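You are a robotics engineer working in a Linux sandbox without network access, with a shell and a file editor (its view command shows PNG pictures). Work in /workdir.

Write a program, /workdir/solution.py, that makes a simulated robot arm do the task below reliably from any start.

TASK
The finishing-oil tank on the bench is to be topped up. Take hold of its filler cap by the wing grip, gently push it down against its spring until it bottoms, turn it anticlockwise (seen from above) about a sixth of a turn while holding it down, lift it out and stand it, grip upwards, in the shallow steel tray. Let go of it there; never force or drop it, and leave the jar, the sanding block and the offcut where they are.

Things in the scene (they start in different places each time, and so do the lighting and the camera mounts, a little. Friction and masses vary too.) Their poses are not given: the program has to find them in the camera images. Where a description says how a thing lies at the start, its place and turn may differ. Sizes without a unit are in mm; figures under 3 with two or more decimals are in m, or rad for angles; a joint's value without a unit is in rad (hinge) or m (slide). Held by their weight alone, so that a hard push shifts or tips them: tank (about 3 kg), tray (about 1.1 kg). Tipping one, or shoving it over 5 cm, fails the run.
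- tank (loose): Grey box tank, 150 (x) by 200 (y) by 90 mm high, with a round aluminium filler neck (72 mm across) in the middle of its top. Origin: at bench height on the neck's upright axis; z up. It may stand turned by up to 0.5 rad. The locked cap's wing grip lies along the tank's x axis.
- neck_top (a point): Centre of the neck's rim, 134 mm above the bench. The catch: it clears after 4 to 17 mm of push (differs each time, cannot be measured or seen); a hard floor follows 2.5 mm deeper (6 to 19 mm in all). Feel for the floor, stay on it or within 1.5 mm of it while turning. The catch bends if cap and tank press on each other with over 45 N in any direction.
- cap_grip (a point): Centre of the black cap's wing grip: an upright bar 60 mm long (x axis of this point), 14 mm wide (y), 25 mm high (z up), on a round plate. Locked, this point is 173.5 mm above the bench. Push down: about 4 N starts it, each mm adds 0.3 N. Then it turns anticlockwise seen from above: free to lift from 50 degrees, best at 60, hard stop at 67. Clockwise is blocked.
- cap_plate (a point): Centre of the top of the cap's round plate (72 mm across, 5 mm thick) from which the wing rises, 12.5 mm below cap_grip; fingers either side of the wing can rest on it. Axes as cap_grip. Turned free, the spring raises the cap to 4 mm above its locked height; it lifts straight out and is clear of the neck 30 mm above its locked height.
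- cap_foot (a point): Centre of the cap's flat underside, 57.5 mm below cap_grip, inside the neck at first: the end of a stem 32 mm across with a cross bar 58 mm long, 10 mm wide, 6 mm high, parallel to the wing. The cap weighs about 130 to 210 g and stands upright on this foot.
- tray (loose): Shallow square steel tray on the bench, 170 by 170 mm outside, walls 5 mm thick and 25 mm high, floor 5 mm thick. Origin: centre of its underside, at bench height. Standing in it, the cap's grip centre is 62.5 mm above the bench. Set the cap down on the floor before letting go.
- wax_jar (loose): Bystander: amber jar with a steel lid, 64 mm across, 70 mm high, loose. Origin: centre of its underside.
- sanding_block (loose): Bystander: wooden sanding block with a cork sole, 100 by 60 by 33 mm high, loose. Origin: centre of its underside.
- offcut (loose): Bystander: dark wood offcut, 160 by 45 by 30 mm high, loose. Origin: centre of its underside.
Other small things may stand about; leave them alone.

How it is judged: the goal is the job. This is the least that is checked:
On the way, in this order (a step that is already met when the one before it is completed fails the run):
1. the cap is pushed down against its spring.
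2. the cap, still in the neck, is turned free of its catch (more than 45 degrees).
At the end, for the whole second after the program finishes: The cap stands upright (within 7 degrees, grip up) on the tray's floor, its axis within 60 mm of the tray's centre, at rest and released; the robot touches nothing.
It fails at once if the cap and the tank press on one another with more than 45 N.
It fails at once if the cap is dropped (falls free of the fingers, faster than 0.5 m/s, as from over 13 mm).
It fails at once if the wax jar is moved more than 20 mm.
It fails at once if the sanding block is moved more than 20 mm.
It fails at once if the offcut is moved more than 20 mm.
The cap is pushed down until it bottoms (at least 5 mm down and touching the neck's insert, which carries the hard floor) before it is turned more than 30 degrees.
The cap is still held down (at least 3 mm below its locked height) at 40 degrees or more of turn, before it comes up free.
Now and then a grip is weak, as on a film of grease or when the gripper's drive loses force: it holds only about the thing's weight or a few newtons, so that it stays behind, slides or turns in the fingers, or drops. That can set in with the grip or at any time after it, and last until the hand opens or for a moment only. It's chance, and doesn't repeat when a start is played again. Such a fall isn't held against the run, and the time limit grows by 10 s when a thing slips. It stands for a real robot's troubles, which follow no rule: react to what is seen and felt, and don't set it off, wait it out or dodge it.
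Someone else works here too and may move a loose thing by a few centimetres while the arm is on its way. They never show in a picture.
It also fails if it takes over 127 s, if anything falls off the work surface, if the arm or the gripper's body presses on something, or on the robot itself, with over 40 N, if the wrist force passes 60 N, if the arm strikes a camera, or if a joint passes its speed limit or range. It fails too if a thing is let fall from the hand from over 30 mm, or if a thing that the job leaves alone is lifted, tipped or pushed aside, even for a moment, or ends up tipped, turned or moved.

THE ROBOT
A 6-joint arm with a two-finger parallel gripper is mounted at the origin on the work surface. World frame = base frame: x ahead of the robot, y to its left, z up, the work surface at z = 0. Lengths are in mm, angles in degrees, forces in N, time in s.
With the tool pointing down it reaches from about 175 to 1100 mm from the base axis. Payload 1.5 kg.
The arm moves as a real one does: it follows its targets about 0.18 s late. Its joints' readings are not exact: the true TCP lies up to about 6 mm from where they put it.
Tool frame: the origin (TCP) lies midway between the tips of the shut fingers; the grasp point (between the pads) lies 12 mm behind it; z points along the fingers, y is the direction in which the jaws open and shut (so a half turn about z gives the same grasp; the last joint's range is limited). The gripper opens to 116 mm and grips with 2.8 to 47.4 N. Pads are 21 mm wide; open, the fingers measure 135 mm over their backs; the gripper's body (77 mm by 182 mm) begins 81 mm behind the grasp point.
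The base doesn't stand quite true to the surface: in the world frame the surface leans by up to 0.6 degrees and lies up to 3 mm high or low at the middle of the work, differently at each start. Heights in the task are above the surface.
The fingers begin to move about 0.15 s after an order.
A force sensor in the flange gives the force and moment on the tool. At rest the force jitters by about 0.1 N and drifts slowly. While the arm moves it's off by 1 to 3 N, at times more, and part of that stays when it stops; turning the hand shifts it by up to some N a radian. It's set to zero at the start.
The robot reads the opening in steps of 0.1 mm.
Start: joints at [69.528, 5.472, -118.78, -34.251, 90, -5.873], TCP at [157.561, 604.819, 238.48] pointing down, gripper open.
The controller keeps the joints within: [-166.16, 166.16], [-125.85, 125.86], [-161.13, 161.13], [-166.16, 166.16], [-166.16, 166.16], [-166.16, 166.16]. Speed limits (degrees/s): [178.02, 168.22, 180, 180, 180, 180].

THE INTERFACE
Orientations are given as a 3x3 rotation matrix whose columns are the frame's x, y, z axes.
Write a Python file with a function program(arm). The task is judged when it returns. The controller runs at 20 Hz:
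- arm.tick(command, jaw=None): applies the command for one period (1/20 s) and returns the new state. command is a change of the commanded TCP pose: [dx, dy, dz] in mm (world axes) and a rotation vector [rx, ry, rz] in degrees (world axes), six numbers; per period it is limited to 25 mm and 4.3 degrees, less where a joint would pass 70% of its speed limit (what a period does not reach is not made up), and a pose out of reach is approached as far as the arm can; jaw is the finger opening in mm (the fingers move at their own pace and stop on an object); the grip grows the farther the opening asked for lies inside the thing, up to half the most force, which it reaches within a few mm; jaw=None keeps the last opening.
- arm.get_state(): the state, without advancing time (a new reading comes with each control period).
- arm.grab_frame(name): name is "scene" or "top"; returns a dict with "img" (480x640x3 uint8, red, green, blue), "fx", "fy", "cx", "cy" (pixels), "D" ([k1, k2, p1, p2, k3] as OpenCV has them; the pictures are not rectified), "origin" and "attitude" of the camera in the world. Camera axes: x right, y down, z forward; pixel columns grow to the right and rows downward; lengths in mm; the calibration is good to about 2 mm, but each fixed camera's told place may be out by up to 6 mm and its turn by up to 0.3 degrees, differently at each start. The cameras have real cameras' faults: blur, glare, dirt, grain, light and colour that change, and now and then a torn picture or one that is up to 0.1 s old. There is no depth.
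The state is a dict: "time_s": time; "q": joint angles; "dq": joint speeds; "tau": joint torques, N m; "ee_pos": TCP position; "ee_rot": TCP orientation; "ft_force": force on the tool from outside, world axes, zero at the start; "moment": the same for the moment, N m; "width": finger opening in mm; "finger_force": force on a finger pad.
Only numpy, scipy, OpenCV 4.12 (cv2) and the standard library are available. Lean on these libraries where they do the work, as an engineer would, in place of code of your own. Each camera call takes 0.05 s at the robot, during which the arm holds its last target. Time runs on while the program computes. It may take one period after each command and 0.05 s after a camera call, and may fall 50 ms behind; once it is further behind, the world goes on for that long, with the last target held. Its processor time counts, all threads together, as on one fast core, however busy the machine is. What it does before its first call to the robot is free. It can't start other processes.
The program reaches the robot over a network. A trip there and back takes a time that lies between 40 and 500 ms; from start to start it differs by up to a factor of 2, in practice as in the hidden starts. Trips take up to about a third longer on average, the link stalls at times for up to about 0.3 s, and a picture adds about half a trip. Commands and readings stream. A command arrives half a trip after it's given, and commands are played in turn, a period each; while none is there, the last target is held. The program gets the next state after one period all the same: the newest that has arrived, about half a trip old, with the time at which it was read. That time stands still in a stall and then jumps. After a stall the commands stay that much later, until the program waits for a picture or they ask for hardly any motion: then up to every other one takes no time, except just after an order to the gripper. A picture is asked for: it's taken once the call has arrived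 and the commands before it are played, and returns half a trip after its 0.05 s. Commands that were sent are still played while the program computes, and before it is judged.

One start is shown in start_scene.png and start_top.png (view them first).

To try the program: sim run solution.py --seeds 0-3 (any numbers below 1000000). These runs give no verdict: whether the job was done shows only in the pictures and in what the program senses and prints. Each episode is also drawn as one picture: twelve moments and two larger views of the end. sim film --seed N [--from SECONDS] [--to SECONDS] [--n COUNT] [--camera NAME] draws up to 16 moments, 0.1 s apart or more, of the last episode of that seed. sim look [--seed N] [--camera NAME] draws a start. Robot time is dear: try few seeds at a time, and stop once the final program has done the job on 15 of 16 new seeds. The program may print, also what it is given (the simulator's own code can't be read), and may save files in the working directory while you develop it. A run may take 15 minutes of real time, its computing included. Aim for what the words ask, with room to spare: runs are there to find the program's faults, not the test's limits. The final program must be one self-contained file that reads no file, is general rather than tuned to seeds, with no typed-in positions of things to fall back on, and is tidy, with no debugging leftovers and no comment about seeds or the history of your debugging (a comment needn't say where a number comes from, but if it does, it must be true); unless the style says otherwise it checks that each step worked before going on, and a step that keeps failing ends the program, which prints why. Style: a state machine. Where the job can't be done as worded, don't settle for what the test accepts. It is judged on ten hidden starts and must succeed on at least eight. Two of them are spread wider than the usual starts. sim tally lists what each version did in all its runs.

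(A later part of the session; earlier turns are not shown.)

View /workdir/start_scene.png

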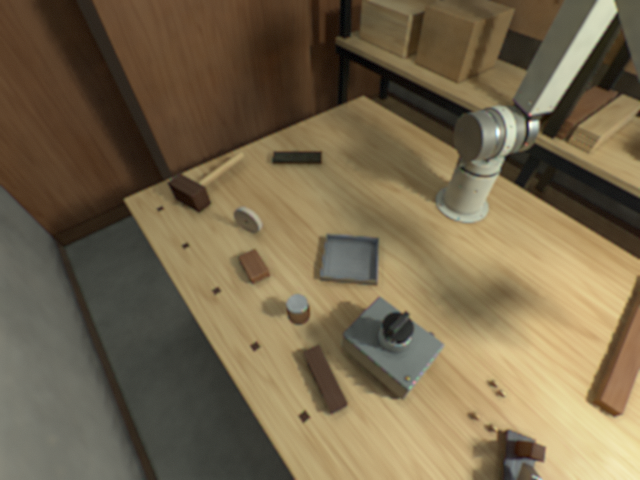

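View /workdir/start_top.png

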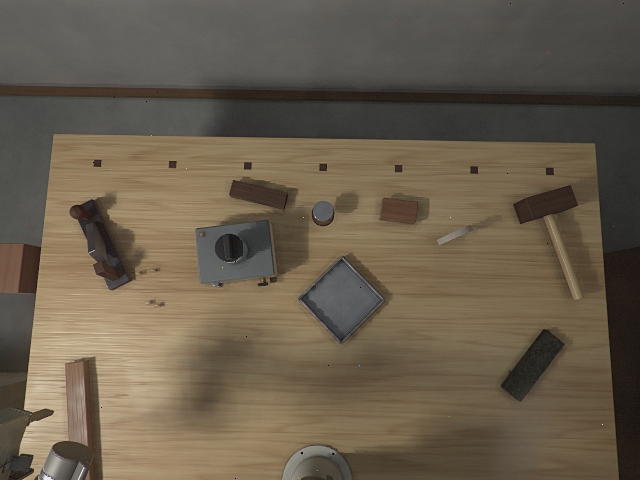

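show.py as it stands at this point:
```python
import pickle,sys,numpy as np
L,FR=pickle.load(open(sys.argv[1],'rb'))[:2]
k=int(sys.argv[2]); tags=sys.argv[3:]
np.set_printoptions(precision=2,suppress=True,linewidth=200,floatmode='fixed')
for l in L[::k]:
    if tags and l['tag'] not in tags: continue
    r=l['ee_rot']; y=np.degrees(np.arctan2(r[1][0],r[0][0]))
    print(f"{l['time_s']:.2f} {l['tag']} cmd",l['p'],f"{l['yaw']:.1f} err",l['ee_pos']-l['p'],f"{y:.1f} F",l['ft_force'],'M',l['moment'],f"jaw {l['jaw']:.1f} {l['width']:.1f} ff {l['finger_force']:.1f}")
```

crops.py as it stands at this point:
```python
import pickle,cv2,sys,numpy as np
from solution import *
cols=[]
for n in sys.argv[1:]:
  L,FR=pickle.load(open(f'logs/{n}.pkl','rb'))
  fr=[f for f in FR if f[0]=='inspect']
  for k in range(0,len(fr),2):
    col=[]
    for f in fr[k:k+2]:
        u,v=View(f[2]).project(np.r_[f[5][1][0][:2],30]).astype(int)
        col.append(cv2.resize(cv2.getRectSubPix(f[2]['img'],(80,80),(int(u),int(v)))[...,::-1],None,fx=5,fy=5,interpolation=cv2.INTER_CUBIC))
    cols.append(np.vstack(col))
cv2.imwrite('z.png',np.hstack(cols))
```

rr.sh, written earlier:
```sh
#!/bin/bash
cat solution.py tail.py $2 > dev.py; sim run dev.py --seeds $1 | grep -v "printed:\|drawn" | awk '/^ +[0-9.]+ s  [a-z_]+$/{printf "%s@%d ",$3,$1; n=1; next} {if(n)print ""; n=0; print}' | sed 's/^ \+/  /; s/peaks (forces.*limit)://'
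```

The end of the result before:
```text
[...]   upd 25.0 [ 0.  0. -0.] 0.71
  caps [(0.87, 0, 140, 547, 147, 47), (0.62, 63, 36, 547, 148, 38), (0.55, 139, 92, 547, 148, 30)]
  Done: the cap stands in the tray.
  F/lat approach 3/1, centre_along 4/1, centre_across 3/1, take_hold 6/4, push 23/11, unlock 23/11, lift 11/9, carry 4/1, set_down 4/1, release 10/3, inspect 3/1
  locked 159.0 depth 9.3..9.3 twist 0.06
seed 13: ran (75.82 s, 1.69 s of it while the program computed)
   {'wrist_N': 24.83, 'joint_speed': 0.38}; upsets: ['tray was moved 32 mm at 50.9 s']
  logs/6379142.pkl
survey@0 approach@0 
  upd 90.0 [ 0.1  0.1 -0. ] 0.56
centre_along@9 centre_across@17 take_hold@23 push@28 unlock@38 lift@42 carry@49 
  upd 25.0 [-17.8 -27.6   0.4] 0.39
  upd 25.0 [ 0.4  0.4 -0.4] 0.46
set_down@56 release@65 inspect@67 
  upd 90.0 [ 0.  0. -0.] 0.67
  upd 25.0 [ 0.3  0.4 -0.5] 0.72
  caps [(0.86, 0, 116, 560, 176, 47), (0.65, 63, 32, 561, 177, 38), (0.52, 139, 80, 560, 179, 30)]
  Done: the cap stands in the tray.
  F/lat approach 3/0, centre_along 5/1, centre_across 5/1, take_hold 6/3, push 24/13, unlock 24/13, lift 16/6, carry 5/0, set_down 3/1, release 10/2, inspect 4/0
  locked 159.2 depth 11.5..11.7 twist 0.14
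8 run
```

```bash
cd /workdir; python3 show.py logs/7950693.pkl 2 take_hold regrip | tail -32| cut -c1-170;  python3 show.py logs/14827666.pkl 2 take_hold regrip | tail -28| cut -c1-170; python3 show.py logs/7950693.pkl 2 push | tail -22| cut -c1-170; python3 crops.py 7950693 14203599 14396244 10914477 14827666 13333492 998809 6379142; python3 -c "
import cv2;i=cv2.imread('z.png');cv2.imwrite('z.png',cv2.resize(i,None,fx=.55,fy=.55,interpolation=cv2.INTER_AREA))"
```

View /workdir/z.png

```text
26.64 take_hold cmd [468.72 131.79 160.20] -6.8 err [0.15 0.44 2.98] -6.8 F [ 1.63 -3.34  0.49] M [-0.13 -0.03  0.12] jaw 24.0 24.0 ff 0.0
26.68 take_hold cmd [468.72 131.79 159.80] -6.8 err [0.17 0.45 3.23] -6.8 F [ 1.55 -3.46  0.61] M [-0.13 -0.03  0.12] jaw 24.0 24.0 ff 0.0
26.83 take_hold cmd [468.72 131.79 159.40] -6.8 err [0.17 0.43 3.03] -6.8 F [ 1.22 -3.59  0.81] M [-0.13 -0.03  0.12] jaw 24.0 24.0 ff 0.0
26.95 take_hold cmd [468.72 131.79 159.00] -6.8 err [0.36 0.44 3.15] -6.8 F [ 0.67 -4.20  3.31] M [-0.34  0.21  0.11] jaw 24.0 24.0 ff 1.4
27.04 take_hold cmd [468.72 131.79 158.80] -6.8 err [0.53 0.45 3.21] -6.8 F [-0.60 -5.12  4.86] M [-0.47  0.42  0.11] jaw 0.0 24.0 ff 1.9
27.09 take_hold cmd [468.72 131.79 158.80] -6.8 err [0.58 0.45 3.07] -6.8 F [-0.73 -5.25  4.67] M [-0.50  0.47  0.11] jaw 0.0 24.0 ff 2.0
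27.23 take_hold cmd [468.72 131.79 158.80] -6.8 err [0.54 0.44 2.47] -6.8 F [-0.68 -5.32  4.83] M [-0.50  0.44  0.10] jaw 0.0 24.0 ff 2.1
27.34 take_hold cmd [468.72 131.79 158.80] -6.8 err [0.41 0.42 1.82] -6.8 F [ 0.63 -5.11  5.59] M [-0.45  0.26  0.12] jaw 0.0 24.0 ff 2.1
27.44 take_hold cmd [468.72 131.79 158.80] -6.8 err [0.40 0.43 1.40] -6.8 F [ 0.37 -4.97  5.31] M [-0.45  0.25  0.13] jaw 0.0 24.0 ff 2.2
27.52 take_hold cmd [468.72 131.79 158.80] -6.8 err [0.37 0.42 1.10] -6.8 F [ 0.56 -4.71  5.25] M [-0.44  0.20  0.13] jaw 0.0 24.0 ff 2.2
27.62 take_hold cmd [468.72 131.79 158.80] -6.8 err [0.11 0.31 0.75] -6.8 F [ 1.26 -6.04  4.71] M [-0.66  0.14  0.14] jaw 0.0 16.9 ff 2.0
27.71 take_hold cmd [468.72 131.79 158.80] -6.8 err [0.23 0.41 0.83] -6.8 F [ 0.69 -4.16  4.77] M [-0.26  0.19  0.14] jaw 0.0 13.9 ff 25.2
27.84 take_hold cmd [468.72 131.79 158.80] -6.8 err [0.26 0.42 0.86] -6.8 F [ 0.85 -3.72  5.00] M [-0.21  0.07  0.12] jaw 0.0 13.9 ff 6.7
27.94 take_hold cmd [468.72 131.79 158.80] -6.8 err [0.26 0.43 0.86] -6.8 F [ 1.17 -3.75  5.02] M [-0.19  0.06  0.12] jaw 0.0 14.0 ff 4.9
28.03 regrip cmd [468.72 131.79 158.80] -6.8 err [0.26 0.43 0.86] -6.8 F [ 1.00 -3.84  4.87] M [-0.19  0.06  0.12] jaw 32.0 14.0 ff 4.7
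28.14 regrip cmd [468.72 131.79 158.80] -6.8 err [0.25 0.41 0.85] -6.8 F [ 0.93 -3.78  5.11] M [-0.19  0.05  0.12] jaw 32.0 14.0 ff 4.7
28.23 regrip cmd [468.72 131.79 158.80] -6.8 err [0.25 0.42 0.86] -6.8 F [ 1.13 -3.78  4.70] M [-0.20  0.06  0.13] jaw 32.0 14.0 ff 4.7
28.30 regrip cmd [468.72 131.79 158.80] -6.8 err [0.25 0.43 0.85] -6.8 F [ 1.31 -3.82  4.78] M [-0.19  0.05  0.12] jaw 32.0 14.0 ff 4.7
28.44 regrip cmd [468.72 131.79 158.80] -6.8 err [0.26 0.41 0.86] -6.8 F [ 1.12 -3.61  5.03] M [-0.20  0.05  0.12] jaw 32.0 14.0 ff 4.7
28.48 regrip cmd [468.72 131.79 158.80] -6.8 err [0.25 0.43 0.85] -6.8 F [ 1.23 -3.72  4.90] M [-0.19  0.06  0.13] jaw 32.0 14.0 ff 4.7
28.56 regrip cmd [468.72 131.79 158.80] -6.8 err [0.26 0.46 0.87] -6.8 F [ 1.23 -2.74  5.40] M [0.02 0.01 0.12] jaw 32.0 15.5 ff 2.1
28.73 regrip cmd [468.72 131.79 158.80] -6.8 err [0.27 0.44 0.87] -6.8 F [ 1.38 -3.58  4.56] M [-0.05 -0.02  0.12] jaw 32.0 30.7 ff 2.1
28.84 regrip cmd [468.72 131.79 158.80] -6.8 err [0.27 0.45 0.87] -6.8 F [ 1.48 -3.42  4.91] M [-0.05 -0.02  0.12] jaw 0.0 31.8 ff 2.1
28.95 regrip cmd [468.72 131.79 158.80] -6.8 err [0.26 0.44 0.86] -6.8 F [ 1.30 -3.28  4.70] M [-0.06 -0.02  0.12] jaw 0.0 31.9 ff 2.1
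29.03 regrip cmd [468.72 131.79 158.80] -6.8 err [0.27 0.45 0.87] -6.8 F [ 1.60 -3.57  4.72] M [-0.05 -0.02  0.13] jaw 0.0 31.9 ff 2.1
29.14 regrip cmd [468.72 131.79 158.80] -6.8 err [0.27 0.45 0.87] -6.8 F [ 1.49 -3.59  4.56] M [-0.05 -0.02  0.13] jaw 0.0 31.9 ff 2.1
29.25 regrip cmd [468.72 131.79 158.80] -6.8 err [0.27 0.36 0.86] -6.8 F [ 1.02 -6.18  4.71] M [-0.53  0.00  0.14] jaw 0.0 31.1 ff 2.1
29.34 regrip cmd [468.72 131.79 158.80] -6.8 err [0.24 0.21 0.81] -6.8 F [-0.13 -6.08  3.84] M [-0.90  0.23  0.12] jaw 0.0 22.0 ff 2.0
29.43 regrip cmd [468.72 131.79 158.80] -6.8 err [0.27 0.42 0.87] -6.8 F [ 0.98 -3.63  4.73] M [-0.18  0.01  0.12] jaw 0.0 13.9 ff 25.2
29.51 regrip cmd [468.72 131.79 158.80] -6.8 err [0.28 0.42 0.87] -6.8 F [ 0.70 -3.61  4.85] M [-0.16  0.01  0.12] jaw 0.0 13.9 ff 25.2
29.65 regrip cmd [468.72 131.79 158.80] -6.8 err [0.27 0.42 0.87] -6.8 F [ 1.11 -3.72  4.58] M [-0.14 -0.00  0.13] jaw 0.0 13.9 ff 25.2
29.74 regrip cmd [468.72 131.79 158.80] -6.8 err [0.27 0.42 0.86] -6.8 F [ 1.13 -3.89  4.36] M [-0.15  0.00  0.13] jaw 0.0 13.9 ff 25.2
27.01 take_hold cmd [596.17  54.56 157.20] -20.1 err [0.49 0.42 3.25] -20.1 F [0.46 0.42 2.98] M [-0.18  0.23 -0.01] jaw 24.0 24.0 ff 1.6
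27.11 take_hold cmd [596.17  54.56 157.20] -20.1 err [0.66 0.44 3.06] -20.1 F [1.04 0.71 3.52] M [-0.13  0.22 -0.01] jaw 0.0 24.0 ff 1.9
27.21 take_hold cmd [596.17  54.56 157.20] -20.1 err [0.71 0.42 2.67] -20.1 F [1.00 0.98 4.02] M [-0.13  0.24 -0.01] jaw 0.0 24.0 ff 1.9
27.30 take_hold cmd [596.17  54.56 157.20] -20.1 err [0.80 0.43 2.32] -20.1 F [0.82 0.95 4.30] M [-0.10  0.25 -0.00] jaw 0.0 24.0 ff 2.0
27.38 take_hold cmd [596.17  54.56 157.20] -20.1 err [0.86 0.44 2.01] -20.1 F [0.73 0.77 4.16] M [-0.09  0.21 -0.01] jaw 0.0 24.0 ff 2.0
27.50 take_hold cmd [596.17  54.56 157.20] -20.1 err [0.51 0.46 1.26] -20.1 F [1.96 1.65 4.35] M [ 0.02 -0.00 -0.01] jaw 0.0 24.0 ff 2.1
27.58 take_hold cmd [596.17  54.56 157.20] -20.1 err [0.34 0.28 0.99] -20.1 F [0.90 0.79 4.16] M [-0.37  0.25 -0.01] jaw 0.0 18.7 ff 1.7
27.71 take_hold cmd [596.17  54.56 157.20] -20.1 err [0.28 0.37 0.90] -20.1 F [2.15 1.48 4.17] M [-0.02 -0.01 -0.00] jaw 0.0 13.9 ff 25.1
27.78 take_hold cmd [596.17  54.56 157.20] -20.1 err [0.27 0.38 0.90] -20.1 F [1.96 1.51 4.67] M [ 0.01  0.04 -0.01] jaw 0.0 13.9 ff 25.8
27.91 take_hold cmd [596.17  54.56 157.20] -20.1 err [0.28 0.37 0.91] -20.1 F [1.79 1.35 4.26] M [ 0.02  0.02 -0.01] jaw 0.0 13.9 ff 6.7
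27.93 regrip cmd [596.17  54.56 157.20] -20.1 err [0.27 0.37 0.91] -20.1 F [2.36 1.51 4.44] M [ 0.03  0.02 -0.01] jaw 32.0 13.9 ff 6.6
27.93 regrip cmd [596.17  54.56 157.20] -20.1 err [0.27 0.37 0.91] -20.1 F [2.36 1.51 4.44] M [ 0.03  0.02 -0.01] jaw 32.0 13.9 ff 6.6
28.21 regrip cmd [596.17  54.56 157.20] -20.1 err [0.27 0.37 0.90] -20.1 F [1.87 1.37 4.43] M [ 0.02  0.03 -0.01] jaw 32.0 13.9 ff 6.5
28.29 regrip cmd [596.17  54.56 157.20] -20.1 err [0.27 0.38 0.90] -20.1 F [1.98 1.51 4.54] M [ 0.02  0.03 -0.00] jaw 32.0 13.9 ff 6.5
28.41 regrip cmd [596.17  54.56 157.20] -20.1 err [0.28 0.38 0.90] -20.1 F [1.85 1.40 4.46] M [ 0.02  0.02 -0.00] jaw 32.0 13.9 ff 6.5
28.52 regrip cmd [596.17  54.56 157.20] -20.1 err [0.28 0.40 0.90] -20.1 F [2.01 1.13 4.46] M [-0.03  0.05 -0.01] jaw 32.0 14.2 ff 2.2
28.56 regrip cmd [596.17  54.56 157.20] -20.1 err [0.27 0.51 0.90] -20.1 F [2.06 1.65 4.44] M [ 0.05  0.02 -0.00] jaw 32.0 16.8 ff 2.2
28.71 regrip cmd [596.17  54.56 157.20] -20.1 err [0.27 0.51 0.90] -20.1 F [2.29 1.68 4.32] M [ 0.04  0.04 -0.01] jaw 32.0 30.5 ff 2.2
28.75 regrip cmd [596.17  54.56 157.20] -20.1 err [0.27 0.50 0.91] -20.1 F [2.00 1.44 4.44] M [ 0.04  0.03 -0.01] jaw 0.0 31.3 ff 2.2
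28.90 regrip cmd [596.17  54.56 157.20] -20.1 err [0.27 0.50 0.90] -20.1 F [2.28 2.03 4.27] M [ 0.06  0.02 -0.01] jaw 0.0 31.9 ff 2.2
28.98 regrip cmd [596.17  54.56 157.20] -20.1 err [0.27 0.50 0.91] -20.1 F [1.99 1.72 4.39] M [ 0.05  0.03 -0.02] jaw 0.0 31.9 ff 2.2
29.11 regrip cmd [596.17  54.56 157.20] -20.1 err [0.28 0.51 0.91] -20.1 F [2.31 1.69 4.65] M [ 0.05  0.03 -0.01] jaw 0.0 31.9 ff 2.2
29.15 regrip cmd [596.17  54.56 157.20] -20.1 err [0.27 0.51 0.90] -20.1 F [2.09 1.69 4.59] M [ 0.05  0.02 -0.01] jaw 0.0 31.9 ff 2.2
29.30 regrip cmd [596.17  54.56 157.20] -20.1 err [0.25 0.45 0.89] -20.1 F [1.64 0.34 4.17] M [-0.32  0.15 -0.01] jaw 0.0 29.9 ff 2.2
29.38 regrip cmd [596.17  54.56 157.20] -20.1 err [0.25 0.21 0.86] -20.1 F [ 0.05 -2.93  4.16] M [-0.98  0.39 -0.00] jaw 0.0 22.0 ff 2.1
29.49 regrip cmd [596.17  54.56 157.20] -20.1 err [0.32 0.33 0.93] -20.1 F [2.03 1.24 4.61] M [-0.01  0.01 -0.01] jaw 0.0 13.9 ff 25.0
29.57 regrip cmd [596.17  54.56 157.20] -20.1 err [0.30 0.35 0.90] -20.1 F [1.74 1.58 4.45] M [-0.00  0.01 -0.01] jaw 0.0 13.9 ff 25.0
29.71 regrip cmd [596.17  54.56 157.20] -20.1 err [0.30 0.34 0.90] -20.1 F [1.74 1.40 4.55] M [ 0.00 -0.00 -0.01] jaw 0.0 13.9 ff 25.0
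43.59 push cmd [468.72 131.79 142.60] -6.8 err [0.39 0.48 1.80] -6.8 F [ 0.29 -4.07  9.19] M [-0.25  0.39  0.14] jaw 0.0 13.9 ff 26.0
43.59 push cmd [468.72 131.79 142.54] -6.8 err [0.39 0.48 1.86] -6.8 F [ 0.29 -4.07  9.19] M [-0.25  0.39  0.14] jaw 0.0 13.9 ff 26.0
43.80 push cmd [468.72 131.79 142.48] -6.8 err [0.40 0.48 1.68] -6.8 F [ 0.06 -3.85  9.66] M [-0.25  0.42  0.13] jaw 0.0 13.9 ff 26.1
43.87 push cmd [468.72 131.79 142.36] -6.8 err [0.42 0.47 1.73] -6.8 F [-0.10 -3.94  9.47] M [-0.25  0.42  0.14] jaw 0.0 13.9 ff 26.1
44.05 push cmd [468.72 131.79 142.24] -6.8 err [0.38 0.47 1.69] -6.8 F [ 0.51 -3.96  9.40] M [-0.25  0.42  0.14] jaw 0.0 13.9 ff 26.1
44.12 push cmd [468.72 131.79 142.12] -6.8 err [0.39 0.47 1.73] -6.8 F [ 0.12 -3.88  9.54] M [-0.25  0.43  0.14] jaw 0.0 13.9 ff 26.1
44.17 push cmd [468.72 131.79 142.06] -6.8 err [0.40 0.48 1.72] -6.8 F [ 0.29 -4.20  9.57] M [-0.25  0.43  0.14] jaw 0.0 13.9 ff 26.1
44.33 push cmd [468.72 131.79 141.94] -6.8 err [0.39 0.48 1.68] -6.8 F [-0.10 -3.84  9.07] M [-0.24  0.44  0.14] jaw 0.0 13.9 ff 26.1
44.41 push cmd [468.72 131.79 141.82] -6.8 err [0.40 0.48 1.73] -6.8 F [ 0.09 -4.15  9.27] M [-0.24  0.43  0.13] jaw 0.0 13.9 ff 26.1
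44.52 push cmd [468.72 131.79 141.70] -6.8 err [0.45 0.49 1.77] -6.8 F [-1.01 -3.85 10.27] M [-0.25  0.60  0.13] jaw 0.0 13.9 ff 26.3
44.61 push cmd [468.72 131.79 141.58] -6.8 err [0.50 0.50 1.86] -6.8 F [-1.85 -3.86 12.13] M [-0.30  0.86  0.13] jaw 0.0 13.9 ff 26.7
44.68 push cmd [468.72 131.79 141.46] -6.8 err [0.52 0.50 1.98] -6.8 F [-2.32 -4.13 13.02] M [-0.31  1.02  0.13] jaw 0.0 13.9 ff 26.9
44.83 push cmd [468.72 131.79 141.34] -6.8 err [0.58 0.52 2.09] -6.8 F [-3.93 -4.26 15.06] M [-0.36  1.38  0.12] jaw 0.0 13.9 ff 27.2
44.91 push cmd [468.72 131.79 141.68] -6.8 err [0.63 0.53 1.75] -6.8 F [-5.01 -4.22 16.81] M [-0.39  1.65  0.13] jaw 0.0 13.9 ff 27.5
45.04 push cmd [468.72 131.79 141.68] -6.8 err [0.67 0.53 1.72] -6.8 F [-7.52 -4.61 20.16] M [-0.45  2.18  0.13] jaw 0.0 13.9 ff 28.1
45.13 push cmd [468.72 131.79 141.68] -6.8 err [0.71 0.54 1.72] -6.8 F [-9.06 -4.73 21.74] M [-0.50  2.53  0.12] jaw 0.0 13.9 ff 28.5
45.23 push cmd [468.72 131.79 141.68] -6.8 err [0.75 0.55 1.71] -6.8 F [-10.55  -5.04  23.81] M [-0.55  2.87  0.12] jaw 0.0 13.9 ff 28.7
45.33 push cmd [468.72 131.79 141.68] -6.8 err [0.78 0.55 1.70] -6.8 F [-11.84  -5.03  25.54] M [-0.61  3.17  0.10] jaw 0.0 13.9 ff 29.1
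45.42 push cmd [468.72 131.79 141.68] -6.8 err [0.78 0.55 1.71] -6.8 F [-12.00  -4.84  25.70] M [-0.61  3.17  0.11] jaw 0.0 13.9 ff 29.1
45.51 push cmd [468.72 131.79 141.68] -6.8 err [0.79 0.55 1.71] -6.8 F [-11.81  -4.95  25.48] M [-0.62  3.17  0.10] jaw 0.0 13.9 ff 29.1
45.64 push cmd [468.72 131.79 141.68] -6.8 err [0.79 0.55 1.71] -6.8 F [-11.71  -5.12  25.64] M [-0.60  3.17  0.10] jaw 0.0 13.9 ff 29.1
45.74 push cmd [468.72 131.79 141.68] -6.8 err [0.78 0.55 1.70] -6.8 F [-11.73  -4.96  25.64] M [-0.61  3.18  0.10] jaw 0.0 13.9 ff 29.1
```

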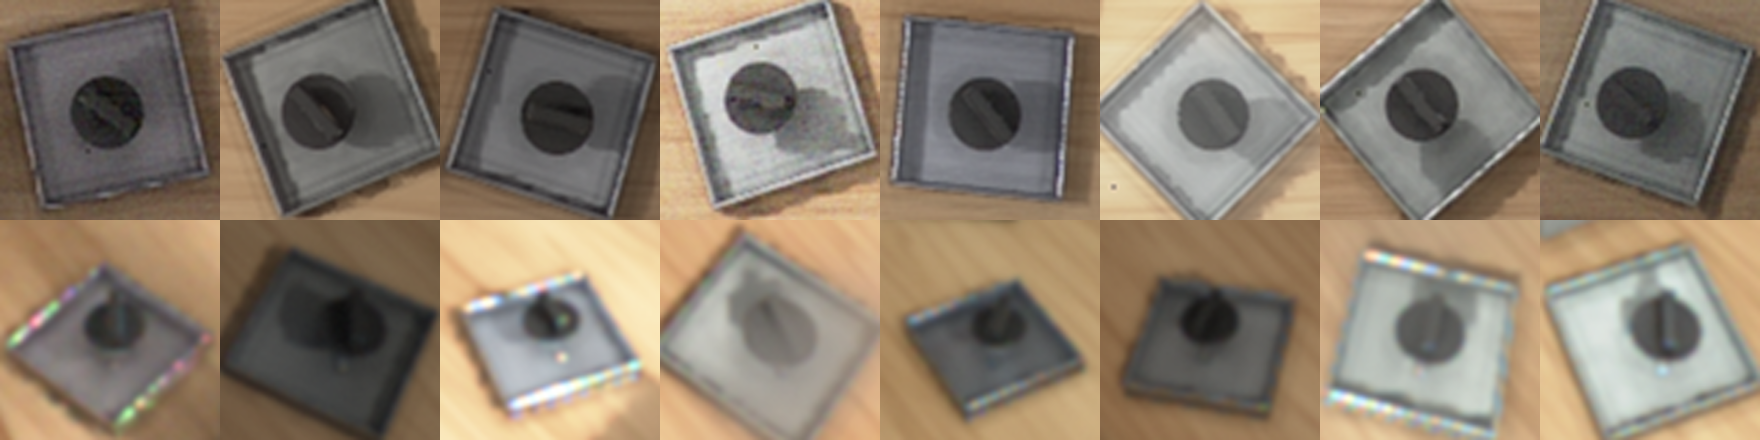

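```bash
cd /workdir; cat > marg.py <<'E'
import pickle,glob,numpy as np
for n in sorted(glob.glob('logs/*')):
    L,FR=pickle.load(open(n,'rb'))
    g=lambda t:[l for l in L if l['tag']==t]
    if not g('lift'): continue
    i=L.index(g('take_hold')[0]) if 0 else next(k for k,l in enumerate(L) if l['tag']=='take_hold')
    f0=np.mean([l['ft_force'][2] for l in L[i-4:i]]); lz=FR[-1][4]
    sm=lambda a:np.convolve(a,[.5,.5],'valid')
    P=g('push'); z=np.array([l['ee_pos'][2] for l in P]); F=np.array([l['ft_force'][2] for l in P])-f0
    ld=sm((F-4-.3*(lz-z))[z>z.min()+.7])
    T=sm([l['ft_force'][2]-f0 for l in g('take_hold') if l['ee_pos'][2]>lz+1.2])
    Lf=sm([l['ft_force'][2]-f0 for l in g('lift')])
    S=g('set_down'); S=S[:next((k for k in range(1,len(S)) if S[k]['time_s']-S[k-1]['time_s']>3),len(S))]; sz=np.array([l['ee_pos'][2] for l in S]); sf=np.array([l['ft_force'][2] for l in S])
    print(n,'preload %.1f..%.1f  land max %.1f  lift min %.1f'%(ld.min(),ld.max(),T.max(),Lf.min()),'set noise %.1f dz %.1f'%(sm(sf[sz>sz.min()+2]).max()-sf[0],sz.min()-lz+111) if len(S) else '')
E
python3 marg.py
cat > inj1.py <<'E'
def INJECT(s,tag,c,jaw):
    m=s.mem; j=s.job
    if tag=='approach' and 'mv' not in m: m['mv']=1; j.tank.pose=j.tank.pose+[25,-22,7]
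    if tag=='unlock' and j.turned>20 and 'u' not in m: m['u']=1; jaw=13.9
    if tag=='lift' and j.robot.pos[2]>j.locked_z+11.5 and 'l' not in m: m['l']=1; m['n']=0; jaw=15.0
    if m.get('l')==1:
        m['n']+=1
        if j.robot.pos[2]>j.locked_z+42: m['l']=2; jaw=0.0
    return c,jaw
E
cat > inj2.py <<'E'
def INJECT(s,tag,c,jaw):
    m=s.mem; j=s.job
    if tag=='carry' and 'd' not in m and np.linalg.norm(j.robot.pos[:2]-j.tray.pose[:2])<5: m['d']=0; jaw=20.0
    elif 'd' in m:
        m['d']+=1
        if m['d']==10: jaw=0.0
    return c,jaw
E
./rr.sh 12 inj1.py; ./rr.sh 11 inj2.py
```

```text
logs/10914477.pkl preload -1.1..0.7  land max 1.1  lift min -3.3 set noise 1.1 dz -1.2
logs/13333492.pkl preload -0.8..0.8  land max 1.2  lift min -3.5 set noise 0.7 dz 3.2
logs/14203599.pkl preload -1.3..-0.2  land max 0.2  lift min -3.4 set noise 1.2 dz 2.4
logs/14396244.pkl preload -0.5..0.6  land max 0.7  lift min -2.5 set noise 1.0 dz 1.0
logs/14514385.pkl preload -1.5..0.6  land max 1.1  lift min -4.4 set noise 0.6 dz 0.1
logs/14827666.pkl preload -0.3..1.7  land max 1.2  lift min -2.6 set noise 1.7 dz 0.5
logs/3767122.pkl preload -0.8..0.5  land max 0.5  lift min -5.0 set noise 1.7 dz 1.6
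logs/4168554.pkl preload -1.2..0.3  land max 1.2  lift min -3.3 set noise 2.1 dz -2.1
logs/5101757.pkl preload -0.5..1.3  land max 1.4  lift min -3.6 set noise 1.3 dz 4.1
logs/6379142.pkl preload -0.5..0.8  land max 1.5  lift min -2.5 set noise 0.8 dz 0.8
logs/7950693.pkl preload -1.2..0.6  land max 1.3  lift min -3.2 set noise 0.7 dz -0.3
logs/998809.pkl preload -1.0..0.4  land max 1.0  lift min -3.2 set noise 0.9 dz 0.2
seed 12: stopped at 127.01 s: out of time (127.01 s, 2.89 s of it while the program computed)
   {'wrist_N': 23.49, 'joint_speed': 0.38}
  logs/3056165.pkl
survey@0 approach@0 
  upd 90.0 [-24.9  22.1  -7. ] 0.54
  the tank has been moved
approach@5 
  upd 90.0 [0. 0. 0.] 0.54
centre_along@10 centre_across@17 take_hold@23 push@28 unlock@36 
  the grip has gone weak
regrip@38 push@40 unlock@42 lift@45 
  the cap stayed behind
reseat@51 
  the cap isn't seated in the neck
inspect@63 
  upd 90.0 [-0.2 -0.1  0.1] 0.65
  upd 25.0 [0. 0. 0.] 0.7
  caps [(0.84, 63, 108, 173, 52, 33), (0.45, 0, 28, 178, 39, 42), (0.44, 139, 124, 175, 35, 25)]
  the cap isn't standing in the tray
pick_up@67 
  missed the fallen cap
inspect@85 
  upd 90.0 [-0.1 -0.1  0. ] 0.65
  upd 25.0 [-0.  0. -0.] 0.7
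  caps [(0.84, 63, 108, 173, 52, 33), (0.44, 0, 28, 178, 38, 42), (0.44, 139, 288, 169, 66, 25)]
  the cap isn't standing in the tray
pick_up@92 
  missed the fallen cap
inspect@109 
  upd 90.0 [-0.2 -0.1  0.1] 0.65
  upd 25.0 [-0.   0.1 -0. ] 0.71
  caps [(0.84, 63, 108, 173, 52, 33), (0.44, 0, 28, 178, 38, 42), (0.43, 139, 288, 169, 65, 25)]
  the cap isn't standing in the tray
pick_up@116 
  F/lat approach 4/1, centre_along 4/2, centre_across 2/2, take_hold 6/3, push 24/12, unlock 24/12, regrip 17/8, lift 12/10, reseat 3/0, inspect 4/2, pick_up 4/2
  locked 159.0 depth 9.3..9.3 twist 0.07
1 run
seed 11: ran (89.93 s, 2.23 s of it while the program computed)
   {'wrist_N': 13.87, 'joint_speed': 0.5}
  logs/1328763.pkl
survey@0 approach@0 
  upd 90.0 [ 0.4 -0.5  0.1] 0.33
centre_along@7 centre_across@15 take_hold@22 push@28 unlock@36 lift@41 carry@47 
  the cap has slipped from the fingers
inspect@51 
  upd 90.0 [ 0.1 -0.4  0.1] 0.36
  upd 25.0 [-0.1 -0.3 -0.1] 0.63
  caps [(0.77, 63, 180, 546, -194, 38), (0.45, 0, 52, 554, -190, 47), (0.37, 139, 232, 552, -195, 30)]
  the cap isn't standing in the tray
pick_up@56 carry@71 
  upd 25.0 [ 0.6 -0.8  0.1] 0.38
set_down@73 release@79 inspect@81 
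  upd 90.0 [ 0.5 -0.8  0. ] 0.37
  upd 25.0 [-0.3 -0.2 -0. ] 0.63
  caps [(0.84, 0, 88, 568, -205, 47), (0.64, 63, 104, 569, -214, 38), (0.46, 180, 148, 568, -208, 32)]
  Done: the cap stands in the tray.
  F/lat approach 4/0, centre_along 4/1, centre_across 3/1, take_hold 7/1, push 15/3, unlock 15/3, lift 14/11, carry 4/4, inspect 4/3, pick_up 5/3, set_down 6/4, release 13/6
  locked 154.0 depth 9.6..9.6 twist 0.03
1 run
```

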